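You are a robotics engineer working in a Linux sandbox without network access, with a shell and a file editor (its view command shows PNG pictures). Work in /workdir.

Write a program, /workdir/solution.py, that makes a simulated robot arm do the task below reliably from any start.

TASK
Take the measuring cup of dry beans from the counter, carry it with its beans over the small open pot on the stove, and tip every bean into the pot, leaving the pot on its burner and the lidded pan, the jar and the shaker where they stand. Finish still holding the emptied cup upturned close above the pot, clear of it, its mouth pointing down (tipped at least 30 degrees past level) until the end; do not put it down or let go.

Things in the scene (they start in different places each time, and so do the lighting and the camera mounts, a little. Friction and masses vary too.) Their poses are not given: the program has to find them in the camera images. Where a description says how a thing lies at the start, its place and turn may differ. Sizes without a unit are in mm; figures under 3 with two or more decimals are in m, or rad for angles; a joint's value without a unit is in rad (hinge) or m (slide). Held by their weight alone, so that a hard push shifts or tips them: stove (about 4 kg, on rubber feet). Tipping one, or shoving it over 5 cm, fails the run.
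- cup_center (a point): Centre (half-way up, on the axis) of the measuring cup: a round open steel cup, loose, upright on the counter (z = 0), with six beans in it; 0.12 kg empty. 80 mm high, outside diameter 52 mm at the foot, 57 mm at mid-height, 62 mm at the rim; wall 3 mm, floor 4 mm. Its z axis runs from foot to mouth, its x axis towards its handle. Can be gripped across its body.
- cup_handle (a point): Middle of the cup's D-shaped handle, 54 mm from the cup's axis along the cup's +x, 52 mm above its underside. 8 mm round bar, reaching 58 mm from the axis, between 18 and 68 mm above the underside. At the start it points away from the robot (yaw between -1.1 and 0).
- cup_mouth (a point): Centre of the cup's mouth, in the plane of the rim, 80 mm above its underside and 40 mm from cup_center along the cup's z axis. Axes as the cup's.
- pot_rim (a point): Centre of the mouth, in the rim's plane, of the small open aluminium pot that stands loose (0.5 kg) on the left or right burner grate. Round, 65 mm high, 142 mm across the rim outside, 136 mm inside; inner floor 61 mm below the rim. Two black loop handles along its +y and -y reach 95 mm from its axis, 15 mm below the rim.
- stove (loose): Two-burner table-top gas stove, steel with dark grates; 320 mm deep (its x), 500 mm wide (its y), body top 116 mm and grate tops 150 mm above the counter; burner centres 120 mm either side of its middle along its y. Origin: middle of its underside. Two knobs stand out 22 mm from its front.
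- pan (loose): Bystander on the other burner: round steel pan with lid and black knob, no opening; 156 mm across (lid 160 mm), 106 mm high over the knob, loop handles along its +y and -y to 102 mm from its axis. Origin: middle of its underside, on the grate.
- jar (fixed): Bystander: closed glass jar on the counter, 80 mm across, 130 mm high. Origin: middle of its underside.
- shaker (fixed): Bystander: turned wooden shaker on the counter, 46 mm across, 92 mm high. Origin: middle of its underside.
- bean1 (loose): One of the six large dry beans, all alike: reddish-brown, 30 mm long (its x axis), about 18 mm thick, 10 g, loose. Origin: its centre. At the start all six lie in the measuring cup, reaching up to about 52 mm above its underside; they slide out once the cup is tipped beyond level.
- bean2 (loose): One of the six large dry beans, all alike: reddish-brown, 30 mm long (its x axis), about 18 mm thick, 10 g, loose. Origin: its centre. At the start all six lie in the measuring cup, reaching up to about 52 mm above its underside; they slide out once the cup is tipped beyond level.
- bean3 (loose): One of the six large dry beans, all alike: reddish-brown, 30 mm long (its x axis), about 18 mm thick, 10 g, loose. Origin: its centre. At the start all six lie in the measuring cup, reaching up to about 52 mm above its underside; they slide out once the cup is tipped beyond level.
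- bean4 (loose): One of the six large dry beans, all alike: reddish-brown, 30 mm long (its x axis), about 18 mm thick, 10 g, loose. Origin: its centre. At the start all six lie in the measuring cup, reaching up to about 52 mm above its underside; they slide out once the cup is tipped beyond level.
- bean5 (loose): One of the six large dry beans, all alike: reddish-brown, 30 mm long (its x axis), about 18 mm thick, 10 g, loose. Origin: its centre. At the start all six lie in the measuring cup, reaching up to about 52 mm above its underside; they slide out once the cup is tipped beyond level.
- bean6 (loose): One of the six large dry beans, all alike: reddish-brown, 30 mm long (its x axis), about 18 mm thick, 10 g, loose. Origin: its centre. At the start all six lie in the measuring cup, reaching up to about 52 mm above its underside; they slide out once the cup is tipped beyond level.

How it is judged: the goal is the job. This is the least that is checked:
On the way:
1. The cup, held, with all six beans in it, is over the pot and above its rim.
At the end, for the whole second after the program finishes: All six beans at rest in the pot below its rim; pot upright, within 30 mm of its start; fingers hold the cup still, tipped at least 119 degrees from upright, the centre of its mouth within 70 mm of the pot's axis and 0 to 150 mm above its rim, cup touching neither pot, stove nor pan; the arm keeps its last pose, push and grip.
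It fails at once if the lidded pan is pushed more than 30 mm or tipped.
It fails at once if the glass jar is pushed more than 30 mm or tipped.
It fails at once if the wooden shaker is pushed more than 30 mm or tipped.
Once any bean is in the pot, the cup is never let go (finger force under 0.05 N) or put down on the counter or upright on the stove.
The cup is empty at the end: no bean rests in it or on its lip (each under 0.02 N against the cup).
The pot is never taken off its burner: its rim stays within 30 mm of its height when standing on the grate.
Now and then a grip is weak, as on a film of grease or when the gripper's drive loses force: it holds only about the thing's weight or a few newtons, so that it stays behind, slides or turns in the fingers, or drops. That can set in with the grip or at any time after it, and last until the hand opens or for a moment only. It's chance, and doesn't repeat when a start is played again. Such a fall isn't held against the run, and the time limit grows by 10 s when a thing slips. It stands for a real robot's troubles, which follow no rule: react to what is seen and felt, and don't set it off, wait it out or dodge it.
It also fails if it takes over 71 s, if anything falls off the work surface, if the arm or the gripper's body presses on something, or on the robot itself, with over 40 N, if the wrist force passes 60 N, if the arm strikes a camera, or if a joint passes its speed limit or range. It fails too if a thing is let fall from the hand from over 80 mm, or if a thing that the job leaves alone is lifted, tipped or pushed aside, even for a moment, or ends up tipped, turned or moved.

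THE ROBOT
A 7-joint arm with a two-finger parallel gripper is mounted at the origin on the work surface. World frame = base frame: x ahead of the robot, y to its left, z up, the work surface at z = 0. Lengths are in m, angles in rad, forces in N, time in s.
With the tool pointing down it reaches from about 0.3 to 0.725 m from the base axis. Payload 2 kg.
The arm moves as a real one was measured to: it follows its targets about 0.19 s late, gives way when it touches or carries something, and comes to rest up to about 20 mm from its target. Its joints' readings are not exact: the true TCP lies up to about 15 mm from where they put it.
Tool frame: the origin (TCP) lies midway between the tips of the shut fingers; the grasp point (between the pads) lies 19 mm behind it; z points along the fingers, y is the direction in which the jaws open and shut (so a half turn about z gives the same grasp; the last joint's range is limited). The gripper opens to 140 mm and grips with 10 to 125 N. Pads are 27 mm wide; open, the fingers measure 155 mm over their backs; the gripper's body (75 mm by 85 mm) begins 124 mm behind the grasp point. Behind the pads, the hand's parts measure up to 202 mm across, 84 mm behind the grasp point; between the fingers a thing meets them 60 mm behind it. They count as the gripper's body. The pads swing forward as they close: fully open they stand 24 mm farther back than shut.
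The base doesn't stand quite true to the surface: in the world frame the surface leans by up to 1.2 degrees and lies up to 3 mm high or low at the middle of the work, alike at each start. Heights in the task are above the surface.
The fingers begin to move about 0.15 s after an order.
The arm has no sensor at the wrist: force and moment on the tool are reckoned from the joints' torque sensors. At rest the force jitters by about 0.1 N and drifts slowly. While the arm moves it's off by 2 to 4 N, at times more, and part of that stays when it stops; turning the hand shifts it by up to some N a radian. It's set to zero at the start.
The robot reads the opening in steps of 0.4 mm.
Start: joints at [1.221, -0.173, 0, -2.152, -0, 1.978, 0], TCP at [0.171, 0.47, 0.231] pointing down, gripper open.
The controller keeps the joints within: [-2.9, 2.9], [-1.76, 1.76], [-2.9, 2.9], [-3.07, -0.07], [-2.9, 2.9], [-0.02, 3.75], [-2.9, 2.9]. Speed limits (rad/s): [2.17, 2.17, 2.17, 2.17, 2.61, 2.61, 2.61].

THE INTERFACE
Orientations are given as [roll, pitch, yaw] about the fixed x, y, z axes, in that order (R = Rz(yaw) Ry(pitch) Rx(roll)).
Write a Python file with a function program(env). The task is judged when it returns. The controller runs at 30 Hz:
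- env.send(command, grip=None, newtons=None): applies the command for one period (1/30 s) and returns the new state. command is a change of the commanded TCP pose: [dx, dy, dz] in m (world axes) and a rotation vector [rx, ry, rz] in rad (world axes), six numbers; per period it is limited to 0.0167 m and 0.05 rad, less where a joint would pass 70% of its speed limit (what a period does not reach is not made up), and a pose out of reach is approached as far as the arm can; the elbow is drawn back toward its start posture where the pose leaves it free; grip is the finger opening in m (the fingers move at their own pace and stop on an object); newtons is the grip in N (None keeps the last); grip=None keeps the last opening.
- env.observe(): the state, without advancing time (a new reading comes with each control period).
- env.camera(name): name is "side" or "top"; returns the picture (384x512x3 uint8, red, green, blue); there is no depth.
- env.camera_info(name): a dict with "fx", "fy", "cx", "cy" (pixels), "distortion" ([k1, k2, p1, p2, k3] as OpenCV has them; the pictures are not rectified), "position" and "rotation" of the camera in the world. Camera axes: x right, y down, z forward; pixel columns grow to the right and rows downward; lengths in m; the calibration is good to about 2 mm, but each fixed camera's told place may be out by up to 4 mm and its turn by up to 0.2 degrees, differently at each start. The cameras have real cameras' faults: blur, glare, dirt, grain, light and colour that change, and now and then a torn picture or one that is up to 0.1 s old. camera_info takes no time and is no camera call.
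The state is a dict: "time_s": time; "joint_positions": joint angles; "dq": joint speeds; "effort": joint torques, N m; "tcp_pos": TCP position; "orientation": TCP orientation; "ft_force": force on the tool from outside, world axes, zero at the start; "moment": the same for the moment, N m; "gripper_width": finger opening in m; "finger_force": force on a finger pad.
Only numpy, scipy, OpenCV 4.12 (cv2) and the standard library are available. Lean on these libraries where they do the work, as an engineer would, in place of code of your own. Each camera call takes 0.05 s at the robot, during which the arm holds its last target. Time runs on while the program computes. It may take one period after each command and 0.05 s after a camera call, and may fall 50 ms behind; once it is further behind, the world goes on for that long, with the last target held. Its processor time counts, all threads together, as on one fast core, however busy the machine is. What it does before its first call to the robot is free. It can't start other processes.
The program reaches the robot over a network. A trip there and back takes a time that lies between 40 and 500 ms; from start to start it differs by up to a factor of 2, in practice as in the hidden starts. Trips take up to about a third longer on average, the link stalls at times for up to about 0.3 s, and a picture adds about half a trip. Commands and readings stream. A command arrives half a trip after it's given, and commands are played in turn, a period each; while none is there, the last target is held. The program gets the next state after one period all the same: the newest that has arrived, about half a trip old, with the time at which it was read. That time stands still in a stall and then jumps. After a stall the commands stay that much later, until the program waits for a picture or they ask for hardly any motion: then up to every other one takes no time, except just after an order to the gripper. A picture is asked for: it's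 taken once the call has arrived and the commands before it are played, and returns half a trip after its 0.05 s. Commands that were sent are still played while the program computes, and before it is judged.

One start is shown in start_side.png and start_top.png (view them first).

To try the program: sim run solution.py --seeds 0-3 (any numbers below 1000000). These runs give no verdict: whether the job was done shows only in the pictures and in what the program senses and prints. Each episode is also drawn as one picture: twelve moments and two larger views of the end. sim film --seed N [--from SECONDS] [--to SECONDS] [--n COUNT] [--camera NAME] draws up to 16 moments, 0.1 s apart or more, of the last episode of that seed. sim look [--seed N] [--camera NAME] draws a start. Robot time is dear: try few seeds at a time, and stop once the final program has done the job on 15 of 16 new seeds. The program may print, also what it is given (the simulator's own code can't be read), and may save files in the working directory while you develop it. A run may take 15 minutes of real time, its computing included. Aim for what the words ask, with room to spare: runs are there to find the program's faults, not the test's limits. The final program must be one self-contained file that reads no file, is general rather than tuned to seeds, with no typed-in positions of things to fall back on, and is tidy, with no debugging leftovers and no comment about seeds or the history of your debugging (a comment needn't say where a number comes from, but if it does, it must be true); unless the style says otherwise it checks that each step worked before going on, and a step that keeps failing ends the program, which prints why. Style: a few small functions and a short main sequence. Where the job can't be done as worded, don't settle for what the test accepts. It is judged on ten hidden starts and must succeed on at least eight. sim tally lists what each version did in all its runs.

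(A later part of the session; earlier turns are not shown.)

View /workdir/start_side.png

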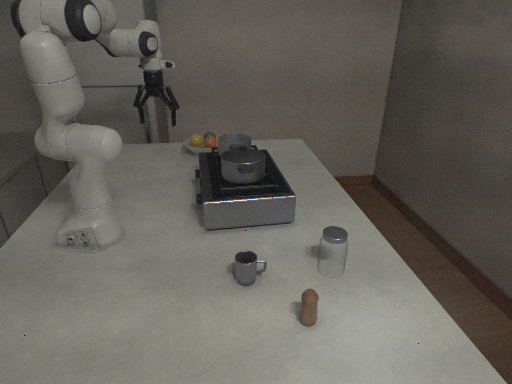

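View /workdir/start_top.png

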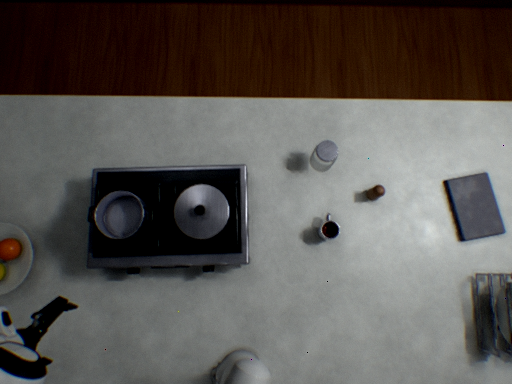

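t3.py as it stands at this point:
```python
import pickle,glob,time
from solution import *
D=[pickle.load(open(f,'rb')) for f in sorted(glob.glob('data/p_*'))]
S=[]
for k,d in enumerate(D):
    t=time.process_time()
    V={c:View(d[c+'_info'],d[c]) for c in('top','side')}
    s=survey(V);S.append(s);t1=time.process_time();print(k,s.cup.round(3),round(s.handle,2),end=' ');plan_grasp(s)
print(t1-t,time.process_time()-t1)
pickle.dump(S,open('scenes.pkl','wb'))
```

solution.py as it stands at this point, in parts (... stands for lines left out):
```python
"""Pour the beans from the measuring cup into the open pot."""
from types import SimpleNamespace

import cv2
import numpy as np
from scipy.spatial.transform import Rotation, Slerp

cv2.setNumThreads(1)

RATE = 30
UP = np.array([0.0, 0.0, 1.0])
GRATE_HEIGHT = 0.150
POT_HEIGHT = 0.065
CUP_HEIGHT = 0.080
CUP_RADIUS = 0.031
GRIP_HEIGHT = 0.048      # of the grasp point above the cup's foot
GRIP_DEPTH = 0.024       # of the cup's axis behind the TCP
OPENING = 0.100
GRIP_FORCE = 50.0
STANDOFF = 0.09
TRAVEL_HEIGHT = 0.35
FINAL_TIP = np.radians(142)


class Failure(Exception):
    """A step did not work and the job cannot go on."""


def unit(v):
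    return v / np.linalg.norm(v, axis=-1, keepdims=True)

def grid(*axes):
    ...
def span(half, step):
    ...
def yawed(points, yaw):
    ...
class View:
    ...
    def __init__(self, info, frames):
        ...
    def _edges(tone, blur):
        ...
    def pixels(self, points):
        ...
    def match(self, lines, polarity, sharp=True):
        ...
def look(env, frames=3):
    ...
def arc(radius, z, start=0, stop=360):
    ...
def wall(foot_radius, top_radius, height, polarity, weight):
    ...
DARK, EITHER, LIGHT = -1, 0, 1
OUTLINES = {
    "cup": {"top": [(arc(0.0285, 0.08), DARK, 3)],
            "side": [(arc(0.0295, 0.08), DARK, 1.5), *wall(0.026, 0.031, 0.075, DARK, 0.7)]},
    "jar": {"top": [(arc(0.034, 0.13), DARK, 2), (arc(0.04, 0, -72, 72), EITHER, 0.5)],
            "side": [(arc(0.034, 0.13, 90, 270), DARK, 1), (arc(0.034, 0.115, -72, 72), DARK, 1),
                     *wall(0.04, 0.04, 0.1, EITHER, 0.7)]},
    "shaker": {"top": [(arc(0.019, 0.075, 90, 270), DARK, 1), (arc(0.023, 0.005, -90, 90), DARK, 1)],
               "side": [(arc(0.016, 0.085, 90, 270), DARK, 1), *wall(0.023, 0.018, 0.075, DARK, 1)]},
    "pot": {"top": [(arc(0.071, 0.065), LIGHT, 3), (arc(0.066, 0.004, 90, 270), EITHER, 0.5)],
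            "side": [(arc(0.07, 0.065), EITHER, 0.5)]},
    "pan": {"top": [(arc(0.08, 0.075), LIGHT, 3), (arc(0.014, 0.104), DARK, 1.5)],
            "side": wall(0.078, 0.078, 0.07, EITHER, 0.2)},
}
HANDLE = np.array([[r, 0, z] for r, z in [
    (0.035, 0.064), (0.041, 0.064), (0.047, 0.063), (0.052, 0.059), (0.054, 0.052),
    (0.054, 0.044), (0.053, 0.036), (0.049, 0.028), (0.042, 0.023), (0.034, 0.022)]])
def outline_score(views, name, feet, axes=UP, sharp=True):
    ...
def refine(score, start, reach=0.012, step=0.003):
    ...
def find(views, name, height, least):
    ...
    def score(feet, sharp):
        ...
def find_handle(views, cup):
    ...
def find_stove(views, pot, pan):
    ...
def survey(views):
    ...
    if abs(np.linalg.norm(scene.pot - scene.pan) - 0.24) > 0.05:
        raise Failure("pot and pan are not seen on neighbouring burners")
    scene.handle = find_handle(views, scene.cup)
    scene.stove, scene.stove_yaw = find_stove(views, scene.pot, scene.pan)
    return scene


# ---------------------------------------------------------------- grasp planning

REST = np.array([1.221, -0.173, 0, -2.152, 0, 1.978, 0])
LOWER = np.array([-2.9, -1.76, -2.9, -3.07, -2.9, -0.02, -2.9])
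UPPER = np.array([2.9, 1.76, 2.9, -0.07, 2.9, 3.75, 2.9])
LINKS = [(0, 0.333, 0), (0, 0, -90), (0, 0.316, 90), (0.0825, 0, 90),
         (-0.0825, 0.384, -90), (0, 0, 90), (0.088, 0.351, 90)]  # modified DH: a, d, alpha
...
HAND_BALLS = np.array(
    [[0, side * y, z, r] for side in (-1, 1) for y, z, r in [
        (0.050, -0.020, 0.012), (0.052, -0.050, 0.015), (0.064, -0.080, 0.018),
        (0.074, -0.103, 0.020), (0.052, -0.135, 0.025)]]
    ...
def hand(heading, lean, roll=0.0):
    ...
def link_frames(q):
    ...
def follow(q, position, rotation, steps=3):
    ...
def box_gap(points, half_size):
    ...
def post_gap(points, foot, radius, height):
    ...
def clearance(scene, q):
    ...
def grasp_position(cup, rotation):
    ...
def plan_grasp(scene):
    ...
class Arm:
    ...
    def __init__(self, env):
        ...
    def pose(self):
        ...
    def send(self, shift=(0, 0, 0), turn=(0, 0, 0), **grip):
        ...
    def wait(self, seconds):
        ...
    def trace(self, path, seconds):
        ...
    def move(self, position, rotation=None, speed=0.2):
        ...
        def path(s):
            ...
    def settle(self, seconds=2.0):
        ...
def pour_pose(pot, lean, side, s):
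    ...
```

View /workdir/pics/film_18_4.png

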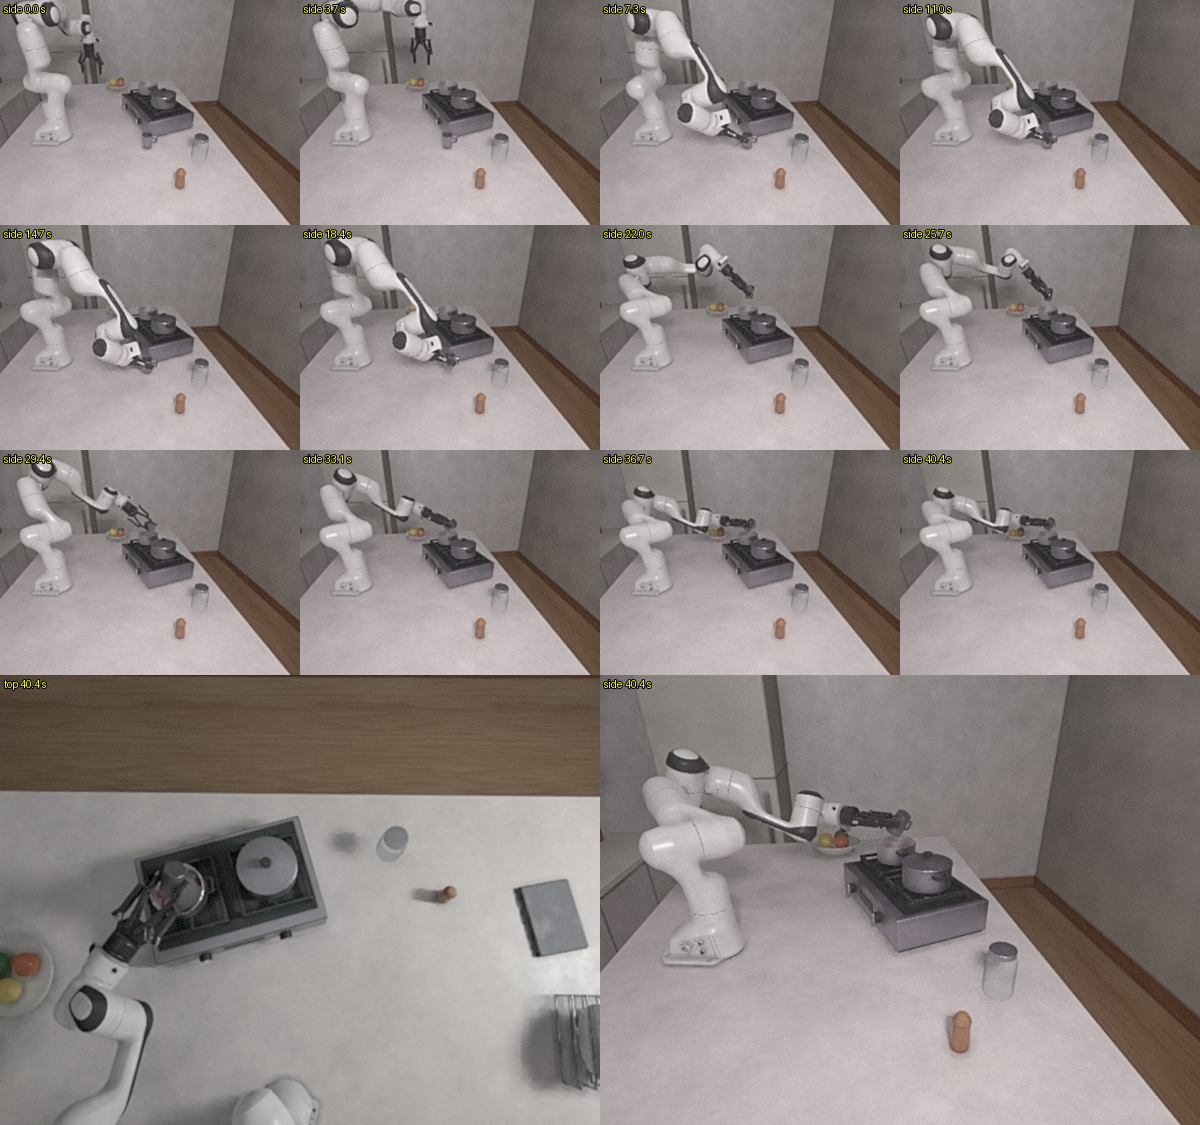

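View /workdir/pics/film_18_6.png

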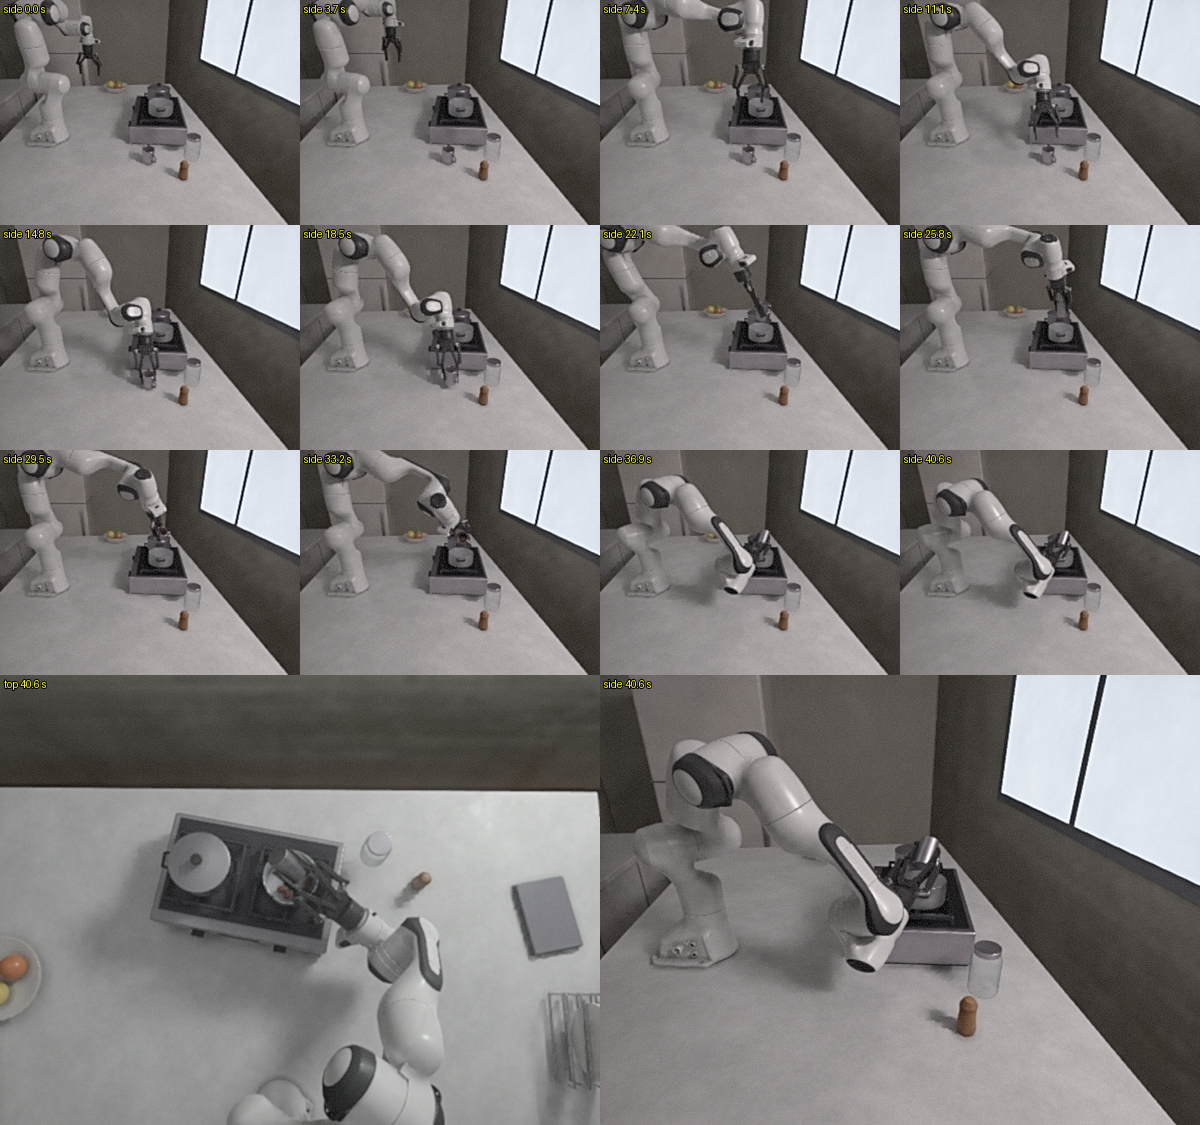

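```bash
cd /workdir; cat > t5.py <<'E'
import pickle,glob
from solution import *
np.set_printoptions(linewidth=200,precision=3,suppress=True)
R=[pickle.load(open(f,'rb')) for f in sorted(glob.glob('data/r_*'))]
X=[];Y=[]
for r in R:
    q=np.array([l[2]['joint_positions'] for l in r['log']]);t=np.array([l[2]['time_s'] for l in r['log']])
    F=link_frames(q);ax,o=F[...,:3,2],F[...,:3,3];J=np.concatenate([np.cross(ax,o[:,-1:]-o),ax],2).transpose(0,2,1)
    n=np.linalg.svd(J)[2][:,-1];n*=np.sign(n[:,:1])
    for i in range(0,len(q)-6,3):
        if t[i+6]-t[i]<.25 and t[i+6]-t[i]>.15:
            X.append(n[i]*(REST-q[i]));Y.append(n[i+3]@(q[i+6]-q[i])/(t[i+6]-t[i]))
            if i%45==0:print(round(t[i],1),q[i],n[i],round(Y[-1],3))
X=np.array(X);Y=np.array(Y);w=np.linalg.lstsq(X,Y,rcond=None)[0];print(w,Y.std(),(Y-X@w).std())
rows=[]
for r in R:
  for c in('top','side'):
    ims=[];last=-1
    for n,im,s,k in r['pics'][6:]:
        if n!=c or k==last: continue
        last=k;v=View(r['info'][c],[im]);big=cv2.resize(v.image.astype(np.uint8),None,fx=3,fy=3,interpolation=cv2.INTER_CUBIC)
        Rt=Rotation.from_euler('xyz',s['orientation']);w=s['gripper_width']/2
        P=s['tcp_pos']+Rt.apply([[0,0,0]]+[[x,y*w,z] for x in(-.0135,.0135) for y in(-1,1) for z in(-.01,-.04,-.07)])
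        for u in v.pixels(P)*3+1: cv2.circle(big,tuple(int(round(a)) for a in u),1,(0,255,0),-1)
        x,y=(v.pixels(s['tcp_pos'])*3).astype(int);ims.append(big[y-125:y+125,x-125:x+125])
    rows.append(np.hstack(ims))
cv2.imwrite('z.png',np.vstack(rows)[...,::-1])
E
python3 t5.py
```

View /workdir/z.png

```text
2.4 [ 1.221 -0.174  0.    -2.154  0.     1.979 -0.   ] [ 0.717  0.    -0.678 -0.    -0.127  0.     0.1  ] 0.0
3.9 [ 1.145 -0.188 -0.064 -1.876 -0.002  1.697  0.082] [ 0.734 -0.009 -0.659  0.    -0.126 -0.     0.102] -0.037
5.4 [ 0.574 -0.087 -0.384 -1.761 -0.024  1.694  0.626] [ 0.724 -0.025 -0.684  0.    -0.065 -0.001  0.049] -0.201
6.9 [ 0.015 -0.004 -0.477 -1.669 -0.017  1.676  1.001] [ 0.708 -0.002 -0.706  0.    -0.004 -0.     0.003] -0.226
8.4 [-0.073  0.052 -0.173 -2.341 -0.757  2.389  1.807] [ 0.704  0.005 -0.708 -0.005  0.043  0.023 -0.028] -0.07
10.9 [-0.144  0.046 -0.113 -2.341 -0.779  2.414  1.822] [ 0.704  0.003 -0.708 -0.004  0.038  0.021 -0.024] -0.002
12.4 [-0.224  0.227 -0.144 -2.315 -0.93   2.585  1.926] [ 0.679  0.017 -0.69  -0.024  0.19   0.111 -0.113] -0.0
14.3 [-0.224  0.253 -0.146 -2.295 -0.93   2.587  1.926] [ 0.674  0.019 -0.686 -0.027  0.21   0.123 -0.125] -0.0
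18.5 [-0.224  0.201 -0.147 -2.286 -0.883  2.572  1.866] [ 0.682  0.015 -0.695 -0.022  0.174  0.096 -0.105] 0.013
21.5 [-0.191 -0.301 -0.096 -2.204 -0.315  2.348  0.581] [ 0.695 -0.016 -0.628  0.016 -0.283 -0.059  0.196] -0.066
23.0 [ 0.144 -0.109 -0.424 -1.945  0.46   2.051 -1.21 ] [ 0.721 -0.037 -0.681 -0.008 -0.097  0.035  0.063] -0.072
24.5 [-0.018  0.047 -0.269 -1.851  0.544  1.945 -1.471] [ 0.698  0.01  -0.715  0.003  0.037 -0.016 -0.023] -0.135
26.0 [-0.106 -0.049 -0.159 -1.945  0.555  2.019 -1.484] [ 0.714 -0.006 -0.698 -0.004 -0.038  0.017  0.024] -0.045
28.4 [-0.159 -0.05  -0.106 -1.959  0.555  2.022 -1.19 ] [ 0.714 -0.004 -0.698 -0.004 -0.038  0.017  0.024] -0.027
29.9 [-0.192 -0.077 -0.071 -2.098  0.816  2.097  0.144] [ 0.716 -0.005 -0.694 -0.006 -0.054  0.036  0.031] -0.023
32.2 [-0.213 -0.054 -0.071 -2.122  0.951  2.097  0.4  ] [ 0.714 -0.004 -0.699 -0.004 -0.035  0.028  0.018] -0.007
33.7 [-0.287  0.046 -0.081 -2.133  1.219  2.     0.764] [ 0.701  0.003 -0.712  0.002  0.024 -0.027 -0.009] -0.071
35.2 [-0.556  0.326 -0.005 -2.142  1.574  1.54   0.684] [ 0.663  0.001 -0.713 -0.     0.133 -0.185  0.001] -0.199
36.7 [-0.825  0.559  0.242 -2.092  1.62   1.368  0.53 ] [ 0.627 -0.083 -0.678 -0.003  0.226 -0.298  0.012] -0.067
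1.8 [ 1.221 -0.174 -0.    -2.154  0.     1.978  0.   ] [ 0.717 -0.    -0.678 -0.    -0.127  0.     0.1  ] -0.0
3.2 [ 1.126 -0.195 -0.114 -1.883 -0.014  1.697 -0.138] [ 0.735 -0.016 -0.657  0.    -0.13  -0.002  0.106] -0.077
4.8 [ 0.519 -0.189 -0.538 -1.849 -0.083  1.697 -0.897] [ 0.735 -0.082 -0.646  0.003 -0.149 -0.012  0.118] -0.329
6.2 [ 0.029 -0.194 -0.629 -2.172  0.265  2.028 -1.533] [ 0.71  -0.102 -0.659 -0.01  -0.179  0.041  0.135] -0.067
7.8 [-0.378  0.218 -0.514 -2.312  1.086  1.972 -2.444] [ 0.678  0.086 -0.704  0.015  0.122 -0.134 -0.063] -0.32
10.3 [-0.682  0.209 -0.216 -2.304  1.053  2.01  -2.458] [ 0.686  0.034 -0.707  0.013  0.109 -0.113 -0.058] -0.152
11.8 [-0.731  0.306  0.    -2.317  1.169  2.176 -2.503] [ 0.677  0.004 -0.696  0.017  0.155 -0.167 -0.069] -0.083
13.3 [-0.798  0.324  0.075 -2.317  1.179  2.197 -2.503] [ 0.675 -0.012 -0.693  0.018  0.164 -0.176 -0.072] -0.052
15.3 [-0.842  0.328  0.12  -2.316  1.183  2.21  -2.503] [ 0.674 -0.022 -0.693  0.018  0.166 -0.179 -0.072] -0.028
19.6 [-0.872 -0.15   0.097 -2.225  0.961  1.89  -2.009] [ 0.721  0.008 -0.682 -0.01  -0.082  0.079  0.047] 0.049
21.1 [-0.583 -0.612  0.67  -2.553  1.144  2.74  -0.935] [ 0.579  0.244 -0.453 -0.062 -0.457  0.342  0.267] 0.025
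22.6 [-0.94  -1.163  1.345 -2.252  0.618  2.419  0.622] [ 0.142  0.5    0.035 -0.068 -0.674  0.273  0.442] 0.331
24.1 [-0.976 -1.026  1.434 -2.054  0.306  2.322  1.027] [ 0.09   0.503  0.101 -0.039 -0.7    0.14   0.466] 0.146
26.4 [-0.984 -0.903  1.459 -2.023  0.134  2.288  1.114] [ 0.077  0.507  0.108 -0.018 -0.704  0.062  0.475] 0.162
27.9 [-0.859 -0.598  1.446 -2.168 -0.416  2.356  0.243] [ 0.094  0.509  0.031  0.051 -0.69  -0.189  0.465] -0.02
31.8 [-0.954 -0.631  1.575 -2.184 -0.631  2.414 -0.734] [ 0.028 -0.513 -0.142 -0.068  0.672  0.275 -0.429] 0.179
33.3 [-1.008 -0.866  1.683 -2.153 -0.706  2.414 -1.182] [ 0.095 -0.511 -0.201 -0.071  0.656  0.302 -0.404] 0.086
34.8 [-0.997 -1.143  1.722 -2.153 -0.676  2.414 -1.064] [ 0.101 -0.507 -0.178 -0.07   0.664  0.291 -0.413] 0.06
36.3 [-0.991 -1.202  1.726 -2.153 -0.649  2.414 -1.053] [ 0.1   -0.504 -0.168 -0.069  0.669  0.28  -0.421] 0.015
[-0.     0.558  0.636 11.168  0.568  0.629  0.129] 0.13394907657502222 0.040500933416698325
```

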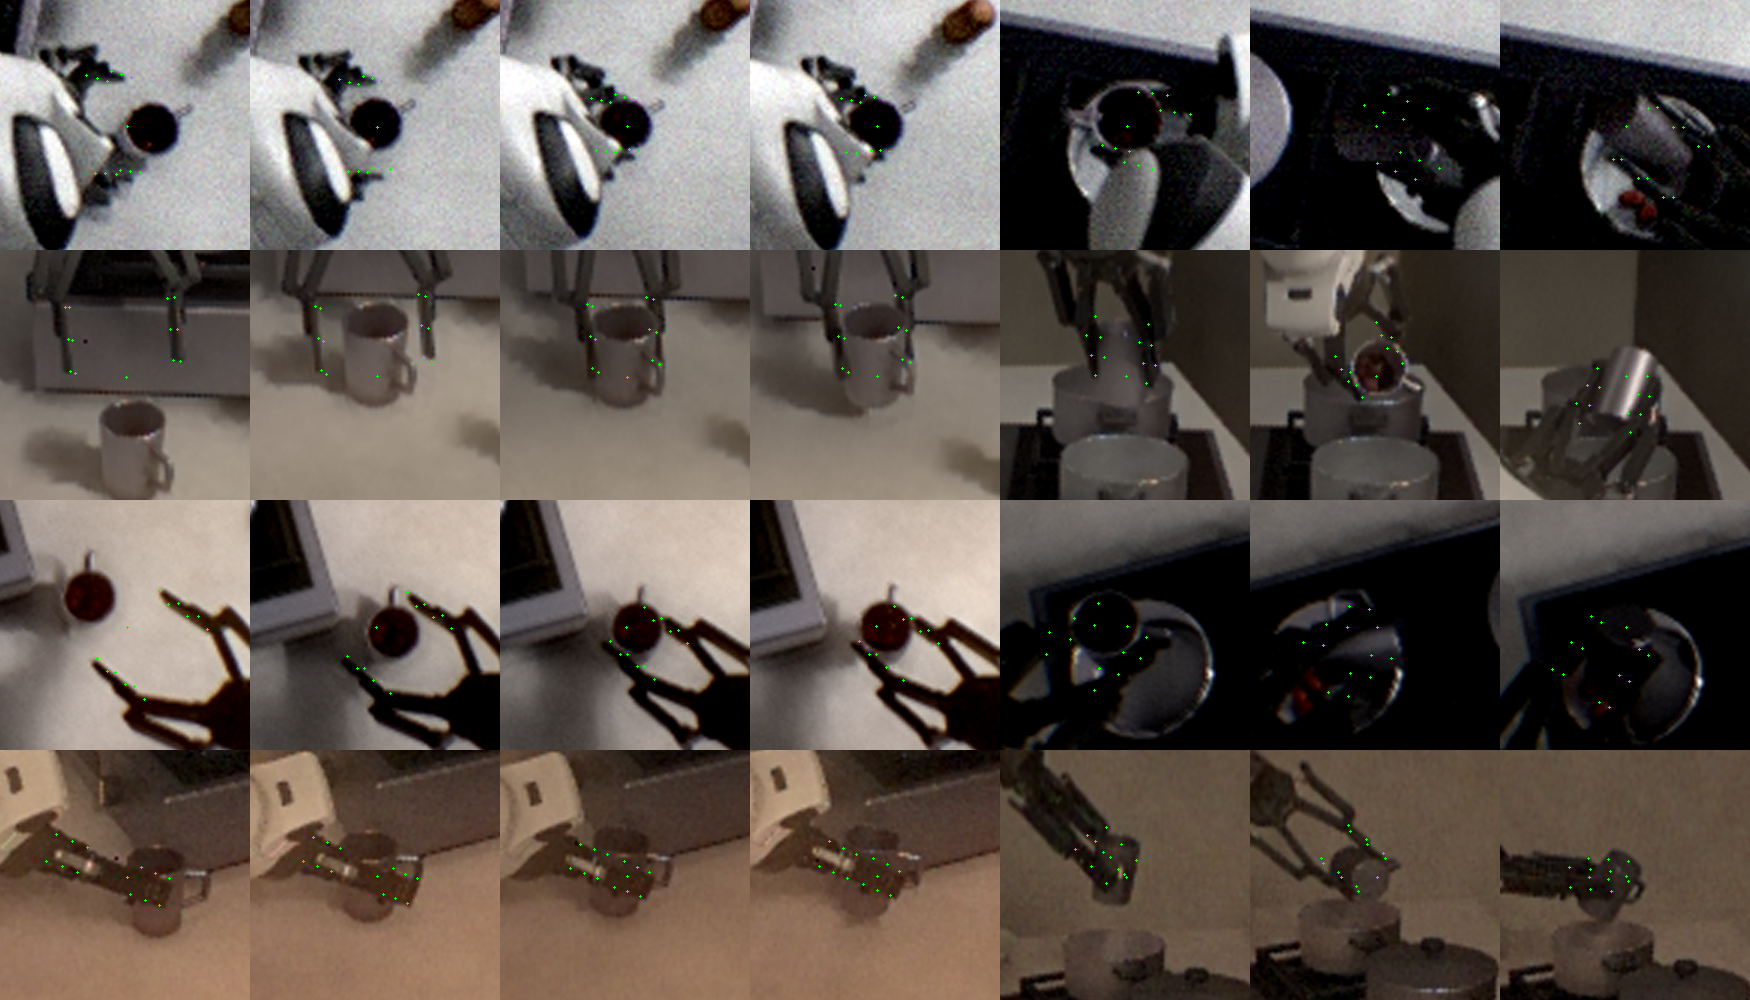

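```bash
cd /workdir; cat > t6.py <<'E'
import pickle,glob
from solution import *
np.set_printoptions(linewidth=200,precision=2,suppress=True)
for f in sorted(glob.glob('data/r_*')):
  r=pickle.load(open(f,'rb'))
  W=np.array([[0,1,1,1,1,1,0],[0,1,1,1,1,1,1],[0,1,1,1,1,1,.3],[0,1,1,1,1,1,0],[0,1,1,1,1,1,0],[0,0,1,0,0,0,0],[0,1,1,1,1,1,0]])*np.array([.02,.02,.02,.017,.025,.02,.033])[:,None]
  q=np.tile(REST,(len(W),1));Q=[]
  for c,k,s in r['log']:
    F=link_frames(q);ax,o=F[...,:3,2],F[...,:3,3];Jt=np.concatenate([np.cross(ax,o[:,-1:]-o),ax],2);J=Jt.transpose(0,2,1)
    d=(W*(REST-q))[...,None];dq=(d+Jt@np.linalg.solve(J@Jt+1e-5*np.eye(6),c[:,None]-J@d))[...,0]
    dq/=np.maximum(1,(abs(dq)*30/(.7*np.array([2.17]*4+[2.61]*3))).max(1,keepdims=True));q=q+dq;Q.append(q)
  Q=np.array(Q);M=np.array([l[2]['joint_positions'] for l in r['log']])
  e=Q[:-10]-M[10:,None];print(np.sqrt((e**2).mean((0,2))),abs(e).max((0,2)))
E
python3 t6.py
```

```text
[0.04 0.07 0.04 0.05 0.04 0.07 0.05] [0.25 0.27 0.25 0.25 0.26 0.38 0.28]
[0.09 0.76 0.08 0.09 0.13 0.68 0.55] [0.27 1.97 0.31 0.33 0.6  2.28 2.22]
```

```bash
cd /workdir; python3 - <<'E'
s=open('solution.py').read()
s=s[:s.index('# ---------------------------------------------------------------- grasp planning')]
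a=s.index('GRIP_HEIGHT =');b=s.index('class Failure')
s=s[:a]+'''GRIP_HEIGHT = 0.043      # of the grasp point above the cup's foot
GRIP_DEPTH = 0.022       # of the cup's axis behind the TCP
OPENING = 0.108
GRIP_FORCE = 50.0
STANDOFF = 0.085
TRAVEL_HEIGHT = 0.34
FINAL_TIP = np.radians(140)
POUR_SECONDS = 6.0


'''+s[b:]
s=s.replace("from scipy.spatial.transform import Rotation, Slerp","from scipy.spatial.transform import Rotation")
s+='''# ---------------------------------------------------------------- planning
# A pose is [x, y, z, heading, lean, roll]: the TCP, with the fingers leaning from straight down
# towards heading and then rolled about themselves. Poses may come in batches.

REST = np.array([1.221, -0.173, 0, -2.152, 0, 1.978, 0])
LOWER = np.array([-2.9, -1.76, -2.9, -3.07, -2.9, -0.02, -2.9])
UPPER = np.array([2.9, 1.76, 2.9, -0.07, 2.9, 3.75, 2.9])
SPEED_LIMITS = np.array([2.17] * 4 + [2.61] * 3)
ELBOW_PULL = 0.6 * np.array([0, 1, 1, 1, 1, 1, 0])  # 1/s, fitted to logged motions
LINKS = [(0, 0.333, 0), (0, 0, -1), (0, 0.316, 1), (0.0825, 0, 1), (-0.0825, 0.384, -1),
         (0, 0, 1), (0.088, 0.351, 1)]  # modified DH: a, d, alpha in quarter turns
# Balls (x, y, z, radius) that cover the half-open hand, in the tool frame.
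HAND_BALLS = np.array(
    [[0, side * y, z, r] for side in (-1, 1) for y, z, r in [
        (0.054, -0.022, 0.012), (0.056, -0.050, 0.015), (0.066, -0.080, 0.018),
        (0.074, -0.103, 0.020), (0.052, -0.135, 0.025)]]
    + [[0, 0, z, r] for z, r in [(-0.17, 0.05), (-0.22, 0.05), (-0.28, 0.06), (-0.36, 0.06)]])


def attitude(pose):
    return Rotation.from_euler("ZYZ", pose[..., 3:] * [1, -1, 1] + [0, np.pi, np.pi])


def shifted(pose, shift):
    return np.concatenate([pose[..., :3] + shift, pose[..., 3:]], axis=-1)


def aloft(pose):
    return shifted(pose, (TRAVEL_HEIGHT - pose[..., 2:3]) * UP)


def between(start, end):
    """Path s -> pose on which bearing and reach change evenly, so that it arcs round the base."""
    a, b = (np.log(p[..., 0] + 1j * p[..., 1]) for p in (start, end))

    def path(s):
        pose, place = start + s * (end - start), np.exp(a + s * (b - a))
        pose[..., 0], pose[..., 1] = place.real, place.imag
        return pose

    return path


def duration(start, end, speed=0.22):
    change = end - start
    return max(np.linalg.norm(change[..., :3], axis=-1).max() / speed,
               np.linalg.norm(change[..., 3:], axis=-1).max() / 0.7, 0.3)


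def eased(steps):
    return (1 - np.cos(np.linspace(0, np.pi, steps + 1)[1:])) / 2


class Route:
    """Key poses of the job for one grasp (heading, lean) and one heading of the pour."""

    def __init__(self, scene, heading, lean, pour_turn):
        self.rim = scene.pot + POT_HEIGHT * UP
        self.lean, self.roll = lean, np.pi * np.sign(pour_turn)
        self.pour_heading = np.arctan2(self.rim[1], self.rim[0]) + pour_turn
        pose = np.stack(np.broadcast_arrays(*scene.cup, heading, lean, 0.0), axis=-1)
        tool = attitude(pose)
        forward = tool.apply(UP)
        self.grasp = shifted(pose, GRIP_HEIGHT * UP + GRIP_DEPTH * forward)
        self.ready = shifted(self.grasp, -STANDOFF * forward)
        self.lifted = shifted(self.grasp, 0.04 * UP - 0.025 * forward)
        self.above = aloft(self.ready) * [1, 1, 1, 1, 0.5, 1]
        self.cup_axis = tool.inv().apply(UP)  # this and the mouth are in the tool frame
        self.mouth = (CUP_HEIGHT - GRIP_HEIGHT) * self.cup_axis - GRIP_DEPTH * UP

    def pour(self, s):
        """Roll the hand over and swing it level, keeping the cup's lowest lip above the pot."""
        lean = self.lean + (FINAL_TIP - 2 * self.lean) * s ** 2
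        roll = self.roll * min(1.0, 1.25 * s)
        pose = np.stack(np.broadcast_arrays(*self.rim, self.pour_heading, lean, roll), axis=-1)
        tool = attitude(pose)
        axis = tool.apply(self.cup_axis)
        rise = axis[..., 2:]
        lip = tool.apply(self.mouth) + CUP_RADIUS * (axis * rise - UP) / np.sqrt(np.maximum(1 - rise ** 2, 0.5))
        goal = np.interp(rise, [-0.7, 0, 0.3, 1], [0.038, 0.05, 0.06, 0.155]) * UP - 0.018 * axis * [1, 1, 0]
        return shifted(pose, goal - lip)


def link_frames(q):
    frame, frames = np.eye(4), []
    for (a, d, turns), c, s in zip(LINKS, np.cos(q.T), np.sin(q.T)):
        ca, sa, o = 1 - abs(turns), turns, np.zeros(len(q))
        frame = frame @ np.array([[c, -s, o, o + a], [s * ca, c * ca, o - sa, o - d * sa],
                                  [s * sa, c * sa, o + ca, o + d * ca], [o, o, o, o + 1]]).transpose(2, 0, 1)
        frames.append(frame)
    return np.stack(frames, axis=1)


def joint_step(q, frames, pose, dt):
    """How the controller moves the joints towards a nearby pose."""
    axes, origins = frames[..., :3, 2], frames[..., :3, 3]
    turn = attitude(pose) * Rotation.from_matrix(frames[:, -1, :3, :3]).inv()
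    error = np.c_[pose[..., :3] - origins[:, -1], turn.as_rotvec()][..., None]
    Jt = np.concatenate([np.cross(axes, origins[:, -1:] - origins), axes], axis=2)
    J, drift = np.swapaxes(Jt, 1, 2), (dt * ELBOW_PULL * (REST - q))[..., None]
    return (drift + Jt @ np.linalg.solve(J @ Jt + 1e-5 * np.eye(6), error - J @ drift))[..., 0]


def box_gap(points, half_size):
    return np.linalg.norm(np.maximum(abs(points) - half_size, 0), axis=-1)


def post_gap(points, foot, radius, height):
    d = points - foot
    return np.hypot(np.maximum(np.hypot(d[..., 0], d[..., 1]) - radius, 0), np.maximum(d[..., 2] - height, 0))


def clearance(scene, frames):
    """Least gap from hand and wrist to the things around and to the robot's own column."""
    balls = frames[:, -1, None, :3, 3] + HAND_BALLS[:, :3] @ np.swapaxes(frames[:, -1, :3, :3], 1, 2)
    balls = np.concatenate([balls, frames[:, 4, None, :3, 3]], axis=1)
    local = yawed(balls - scene.stove, -scene.stove_yaw)
    gaps = [box_gap(local, [0.16, 0.25, 0.116]), box_gap(local, [0.185, 0.15, 0.09]),
            box_gap(local, [0.12, 0.23, GRATE_HEIGHT]),
            post_gap(balls, scene.pot, 0.08, POT_HEIGHT), post_gap(balls, scene.pan, 0.102, 0.106),
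            post_gap(balls, scene.jar, 0.04, 0.13), post_gap(balls, scene.shaker, 0.023, 0.092),
            post_gap(balls, 0, 0.12, 0.42)]
    return (np.min(gaps, axis=0) - np.r_[HAND_BALLS[:, 3], 0.09]).min(axis=1)


def rehearse(scene, route, q, start):
    """Least gap, least room to a joint's end and top joint speed along a batch of routes."""
    stops = [aloft(start), route.above, route.ready, route.ready, route.grasp, route.grasp,
             route.lifted, aloft(route.lifted), route.pour(0), route.pour(0)]
    stops = np.broadcast_arrays(start, *stops)
    legs = [(between(a, b), duration(a, b) if (a != b).any() else 2.0) for a, b in zip(stops, stops[1:])]
    q = np.tile(q, (len(route.grasp), 1))
    frames, gap, room, speed, dt = link_frames(q), np.inf, np.inf, 0, 0.2
    for path, seconds in legs + [(route.pour, POUR_SECONDS)]:
        for s in eased(max(round(seconds / dt), 2)):
            step = joint_step(q, frames, path(s), dt)
            q = q + step
            frames = link_frames(q)
            gap = np.minimum(gap, clearance(scene, frames))
            room = np.minimum(room, np.minimum(q - LOWER, UPPER - q).min(axis=1))
            speed = np.maximum(speed, (abs(step) / dt / SPEED_LIMITS).max(axis=1))
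    rehearse.q = q
    return gap, room, speed


def plan(scene, q, start):
    """The route whose grasp clears the handle and which keeps best clear of things and limits."""
    away_from_pan = np.sign(scene.pan[1] - scene.pot[1])
    off_handle, lean, pour_turn = grid(span(0.9, 0.1), np.radians([35, 40, 45, 50, 55]),
                                       away_from_pan * np.radians([50, 65])).T
    heading = scene.handle + off_handle
    gap, room, speed = rehearse(scene, Route(scene, heading, lean, pour_turn), q, start)
    merit = (np.minimum(gap, 0.035) / 0.007 + np.minimum(room, 0.35) / 0.1
             - 8 * np.maximum(speed - 0.5, 0) + 3 * np.minimum(lean, 0.87) - 1.5 * abs(off_handle) ** 3)
    best = merit.argmax()
    print("plan", np.round([heading[best], off_handle[best], np.degrees(lean[best]), np.degrees(pour_turn[best]), gap[best]*1000, room[best], speed[best]], 2), rehearse.q[best].round(2))
    if gap[best] < 0.005 or room[best] < 0.03:
        raise Failure("no way to grip the cup and pour that stays clear of everything")
    return Route(scene, heading[best], lean[best], pour_turn[best])
'''
open('solution.py','w').write(s)
E
cat > t3.py <<'E'
import pickle,glob,time
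from solution import *
np.set_printoptions(linewidth=200,precision=2,suppress=True)
S=pickle.load(open('scenes.pkl','rb'))
for k,s in enumerate(S):
    t1=time.process_time();print(k,s.cup[:2],s.pot[:2],end=' ');plan(s,REST,np.array([.171,.47,.231,1.221,0,0]))
print(time.process_time()-t1)
E
OMP_NUM_THREADS=1 python3 t3.py
```

```text
0 [ 0.58 -0.23] [0.64 0.26] plan [  0.32   0.8   35.   -50.    17.6    0.65   0.87] [ 1.02  0.53 -0.19 -2.07 -1.85  1.54 -0.51]
1 [ 0.32 -0.31] [0.63 0.35] plan [ -1.54  -0.9   40.   -50.    21.08   0.13   0.5 ] [ 1.16  0.52 -0.25 -1.99 -1.81  1.68 -0.58]
2 [ 0.43 -0.19] [0.61 0.28] plan [ -1.4   -0.6   40.   -50.    26.87   0.37   0.45] [ 1.02  0.42 -0.13 -2.15 -1.82  1.59 -0.55]
3 [ 0.57 -0.34] [0.62 0.34] plan [ -0.54  -0.9   40.   -50.    26.82   0.17   0.65] [ 1.13  0.48 -0.21 -2.03 -1.83  1.66 -0.59]
4 [ 0.44 -0.34] [0.66 0.28] plan [  0.06   0.3   45.   -50.    21.54   0.29   0.79] [-1.17 -1.39  1.67 -2.09 -0.72  2.69 -0.94]
5 [ 0.5  -0.17] [0.58 0.29] plan [  0.4    0.4   40.   -50.    27.33   0.29   0.78] [ 0.79  0.35  0.18 -2.25 -1.86  1.47 -0.55]
6 [ 0.51 -0.29] [ 0.62 -0.03] plan [-1.34 -0.3  40.   50.   16.18  0.54  0.5 ] [-0.45  0.3  -0.13 -2.32  1.82  1.47  0.52]
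7 [ 0.53 -0.32] [0.5  0.11] plan [-1.4  -0.8  40.   50.   26.7   0.43  0.47] [-0.09  0.13 -0.39 -2.59  1.68  1.38  0.44]
8 [ 0.49 -0.33] [0.52 0.1 ] plan [-1.42 -0.7  40.   50.   26.84  0.43  0.5 ] [-0.13  0.17 -0.33 -2.54  1.72  1.38  0.45]
9 [ 0.57 -0.19] [0.6  0.33] plan [ -1.04  -0.6   35.   -65.    17.59   0.58   0.48] [ 1.3   0.69 -0.36 -1.8  -1.54  1.5  -0.7 ]
10 [ 0.4  -0.37] [ 0.49 -0.06] plan [-1.58 -0.9  40.   50.   26.63  0.35  0.49] [-0.4   0.1  -0.44 -2.63  1.65  1.37  0.43]
11 [ 0.54 -0.18] [0.58 0.11] plan [-1.12 -0.4  35.   65.   17.6   0.56  0.48] [-0.48  0.5   0.1  -2.1   1.55  1.31  0.57]
12 [ 0.55 -0.31] [0.5  0.42] plan [  0.4    0.6   40.   -50.    28.23   0.66   0.61] [ 0.99  0.37  0.21 -2.22 -1.88  1.47 -0.56]
13 [ 0.47 -0.23] [0.57 0.29] plan [ -1.5   -0.9   35.   -50.    15.54   0.57   0.34] [ 1.05  0.41 -0.07 -2.24 -1.84  1.45 -0.48]
14 [ 0.43 -0.41] [0.59 0.04] plan [-1.56 -0.8  40.   50.   27.07  0.52  0.52] [-0.33  0.27 -0.17 -2.38  1.8   1.44  0.5 ]
15 [ 0.47 -0.26] [0.55 0.  ] plan [-1.24 -0.6  40.   50.   26.99  0.4   0.61] [-0.32  0.21 -0.3  -2.49  1.75  1.4   0.46]
0.3538903859999998
```

```bash
cd /workdir; cat > t7.py <<'E'
import pickle
from solution import *
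np.set_printoptions(linewidth=220,precision=0,suppress=True)
s=pickle.load(open('scenes.pkl','rb'))[7]
for L in(35,40,45,50,55):
    r=Route(s,0.,np.radians(L),np.radians(55));G=[];T=[];Z=[];K=[]
    for u in np.linspace(0,1,21):
        p=r.pour(u);R=attitude(p);b=p[:3]+R.apply(HAND_BALLS[:,:3]);g=post_gap(b,s.pot,.08,.065)-HAND_BALLS[:,3];G.append(g.min());K.append(g.argmin());T.append(np.degrees(np.arccos(min(1,R.apply(r.cup_axis)[2]))));Z.append(p[2])
    print(L,np.array(G)*1000,'\n  ',np.array(T),'\n  ',np.array(Z)*1000,np.array(K))
E
python3 t7.py
```

```text
35 [106. 100.  94.  87.  81.  75.  68.  60.  50.  39.  29.  30.  36.  43.  53.  64.  66.  55.  43.  31.  17.] 
   [  0.   6.  13.  20.  26.  33.  41.  48.  55.  63.  71.  79.  87.  95. 102. 109. 115. 121. 127. 133. 140.] 
   [318. 318. 318. 318. 317. 316. 314. 311. 304. 295. 285. 285. 288. 291. 295. 298. 301. 303. 305. 307. 308.] [ 0  5  5  5  5  5  5  5  5  5  5  5  5  5  5  5 10 10 10 10 10]
40 [106.  99.  92.  85.  78.  71.  64.  53.  42.  31.  26.  30.  36.  45.  54.  64.  71.  61.  51.  40.  28.] 
   [  0.   7.  15.  22.  29.  37.  45.  52.  60.  68.  76.  84.  92. 100. 107. 113. 118. 123. 129. 134. 140.] 
   [319. 319. 319. 318. 318. 316. 314. 307. 299. 289. 285. 287. 289. 293. 296. 298. 300. 302. 304. 306. 306.] [ 0  5  5  5  5  5  5  5  5  5  5  5  5  5  5  5 10 10 10 10 10]
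45 [106.  98.  91.  83.  75.  68.  58.  46.  34.  23.  26.  30.  37.  46.  55.  65.  75.  67.  58.  50.  39.] 
   [  0.   8.  16.  24.  32.  40.  48.  57.  65.  73.  81.  89.  97. 105. 111. 117. 122. 126. 131. 135. 140.] 
   [320. 320. 320. 319. 318. 316. 312. 304. 294. 284. 286. 288. 291. 294. 296. 298. 300. 301. 303. 304. 304.] [ 0  5  5  5  5  5  5  5  5  5  5  5  5  5  5  5  5 10 10 10 10]
50 [106.  98.  89.  81.  73.  64.  52.  40.  26.  23.  25.  31.  38.  46.  55.  65.  75.  72.  66.  59.  50.] 
   [  0.   9.  17.  26.  35.  43.  52.  61.  69.  78.  86.  94. 102. 109. 116. 122. 126. 129. 132. 136. 140.] 
   [322. 322. 321. 321. 319. 316. 310. 300. 289. 286. 288. 290. 293. 295. 297. 298. 299. 300. 301. 302. 302.] [ 0  5  5  5  5  5  5  5  5  5  5  5  5  5  5  5  0 10 10 10 10]
55 [106.  97.  88.  79.  70.  61.  47.  33.  20.  22.  25.  31.  39.  47.  55.  65.  75.  74.  73.  67.  61.] 
   [  0.   9.  18.  28.  37.  46.  55.  64.  73.  82.  91.  99. 107. 114. 121. 126. 129. 132. 134. 137. 140.] 
   [323. 323. 323. 322. 320. 316. 307. 297. 286. 288. 289. 292. 294. 296. 297. 298. 299. 299. 300. 300. 301.] [ 0  5  5  5  5  5  5  5  5  5  5  5  5  5  5  5  0  0 10 10 10]
```

```bash
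cd /workdir; sed -i 's/np.interp(rise, \[-0.7, 0, 0.3, 1\], \[0.038, 0.05, 0.06, 0.155\])/np.interp(rise, [-0.7, -0.2, 0, 0.3, 1], [0.042, 0.046, 0.056, 0.074, 0.16])/' solution.py; python3 t7.py | grep '^[0-9]'; python3 t3.py
```

```text
35 [111. 105.  99.  93.  87.  82.  76.  69.  60.  51.  43.  42.  43.  47.  53.  64.  68.  57.  45.  34.  20.] 
40 [111. 104.  98.  91.  85.  79.  72.  63.  54.  44.  39.  39.  41.  45.  54.  65.  72.  63.  54.  44.  31.] 
45 [111. 104.  96.  89.  82.  76.  67.  57.  47.  37.  36.  36.  39.  45.  56.  66.  77.  69.  61.  53.  43.] 
50 [111. 103.  95.  87.  80.  73.  62.  51.  40.  34.  33.  34.  38.  47.  57.  67.  78.  76.  69.  62.  54.] 
55 [111. 102.  94.  86.  78.  69.  57.  45.  34.  32.  31.  32.  39.  48.  58.  68.  78.  78.  77.  71.  65.] 
0 [ 0.58 -0.23] [0.64 0.26] plan [  0.42   0.9   40.   -50.    31.5    0.34   1.01] [-1.13 -1.42  1.71 -2.15 -0.83  2.63 -0.79]
1 [ 0.32 -0.31] [0.63 0.35] plan [  0.26   0.9   45.   -50.    35.37   0.28   0.76] [-1.08 -1.41  1.67 -2.08 -0.69  2.7  -0.96]
2 [ 0.43 -0.19] [0.61 0.28] plan [ -1.4   -0.6   45.   -50.    36.45   0.37   0.5 ] [ 0.98  0.35 -0.09 -2.17 -1.8   1.66 -0.61]
3 [ 0.57 -0.34] [0.62 0.34] plan [ -0.54  -0.9   40.   -65.    31.6    0.17   0.65] [ 1.29  0.7  -0.39 -1.72 -1.49  1.59 -0.77]
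4 [ 0.44 -0.34] [0.66 0.28] plan [  0.16   0.4   45.   -50.    35.29   0.37   0.84] [-1.17 -1.39  1.67 -2.1  -0.72  2.7  -0.95]
5 [ 0.5  -0.17] [0.58 0.29] plan [  0.4    0.4   40.   -50.    31.64   0.29   0.78] [ 0.79  0.34  0.18 -2.25 -1.86  1.48 -0.56]
6 [ 0.51 -0.29] [ 0.62 -0.03] plan [-1.24 -0.2  35.   65.   20.4   0.54  0.48] [-0.77  0.54  0.18 -2.03  1.56  1.36  0.6 ]
7 [ 0.53 -0.32] [0.5  0.11] plan [-1.4  -0.8  45.   50.   36.48  0.36  0.53] [ 0.    0.02 -0.46 -2.61  1.64  1.5   0.52]
8 [ 0.49 -0.33] [0.52 0.1 ] plan [-1.52 -0.8  45.   50.   36.58  0.35  0.51] [-0.02  0.08 -0.42 -2.56  1.68  1.5   0.52]
9 [ 0.57 -0.19] [0.6  0.33] plan [ -1.04  -0.6   35.   -65.    20.39   0.58   0.48] [ 1.3   0.68 -0.36 -1.81 -1.54  1.49 -0.7 ]
10 [ 0.4  -0.37] [ 0.49 -0.06] plan [-1.58 -0.9  40.   50.   30.09  0.35  0.49] [-0.39  0.09 -0.45 -2.63  1.65  1.37  0.44]
11 [ 0.54 -0.18] [0.58 0.11] plan [-1.12 -0.4  35.   65.   20.4   0.56  0.48] [-0.48  0.49  0.09 -2.1   1.56  1.3   0.57]
12 [ 0.55 -0.31] [0.5  0.42] plan [  0.4    0.6   45.   -50.    38.34   0.59   0.68] [ 0.88  0.3   0.32 -2.24 -1.85  1.55 -0.62]
13 [ 0.47 -0.23] [0.57 0.29] plan [ -1.5   -0.9   35.   -50.    15.54   0.57   0.34] [ 1.04  0.4  -0.07 -2.24 -1.85  1.45 -0.49]
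14 [ 0.43 -0.41] [0.59 0.04] plan [-1.56 -0.8  45.   50.   36.79  0.44  0.57] [-0.19  0.19 -0.31 -2.4   1.77  1.53  0.56]
15 [ 0.47 -0.26] [0.55 0.  ] plan [-1.24 -0.6  40.   65.   31.62  0.4   0.61] [-0.51  0.37 -0.12 -2.22  1.52  1.29  0.56]
0.3438103400000001
```

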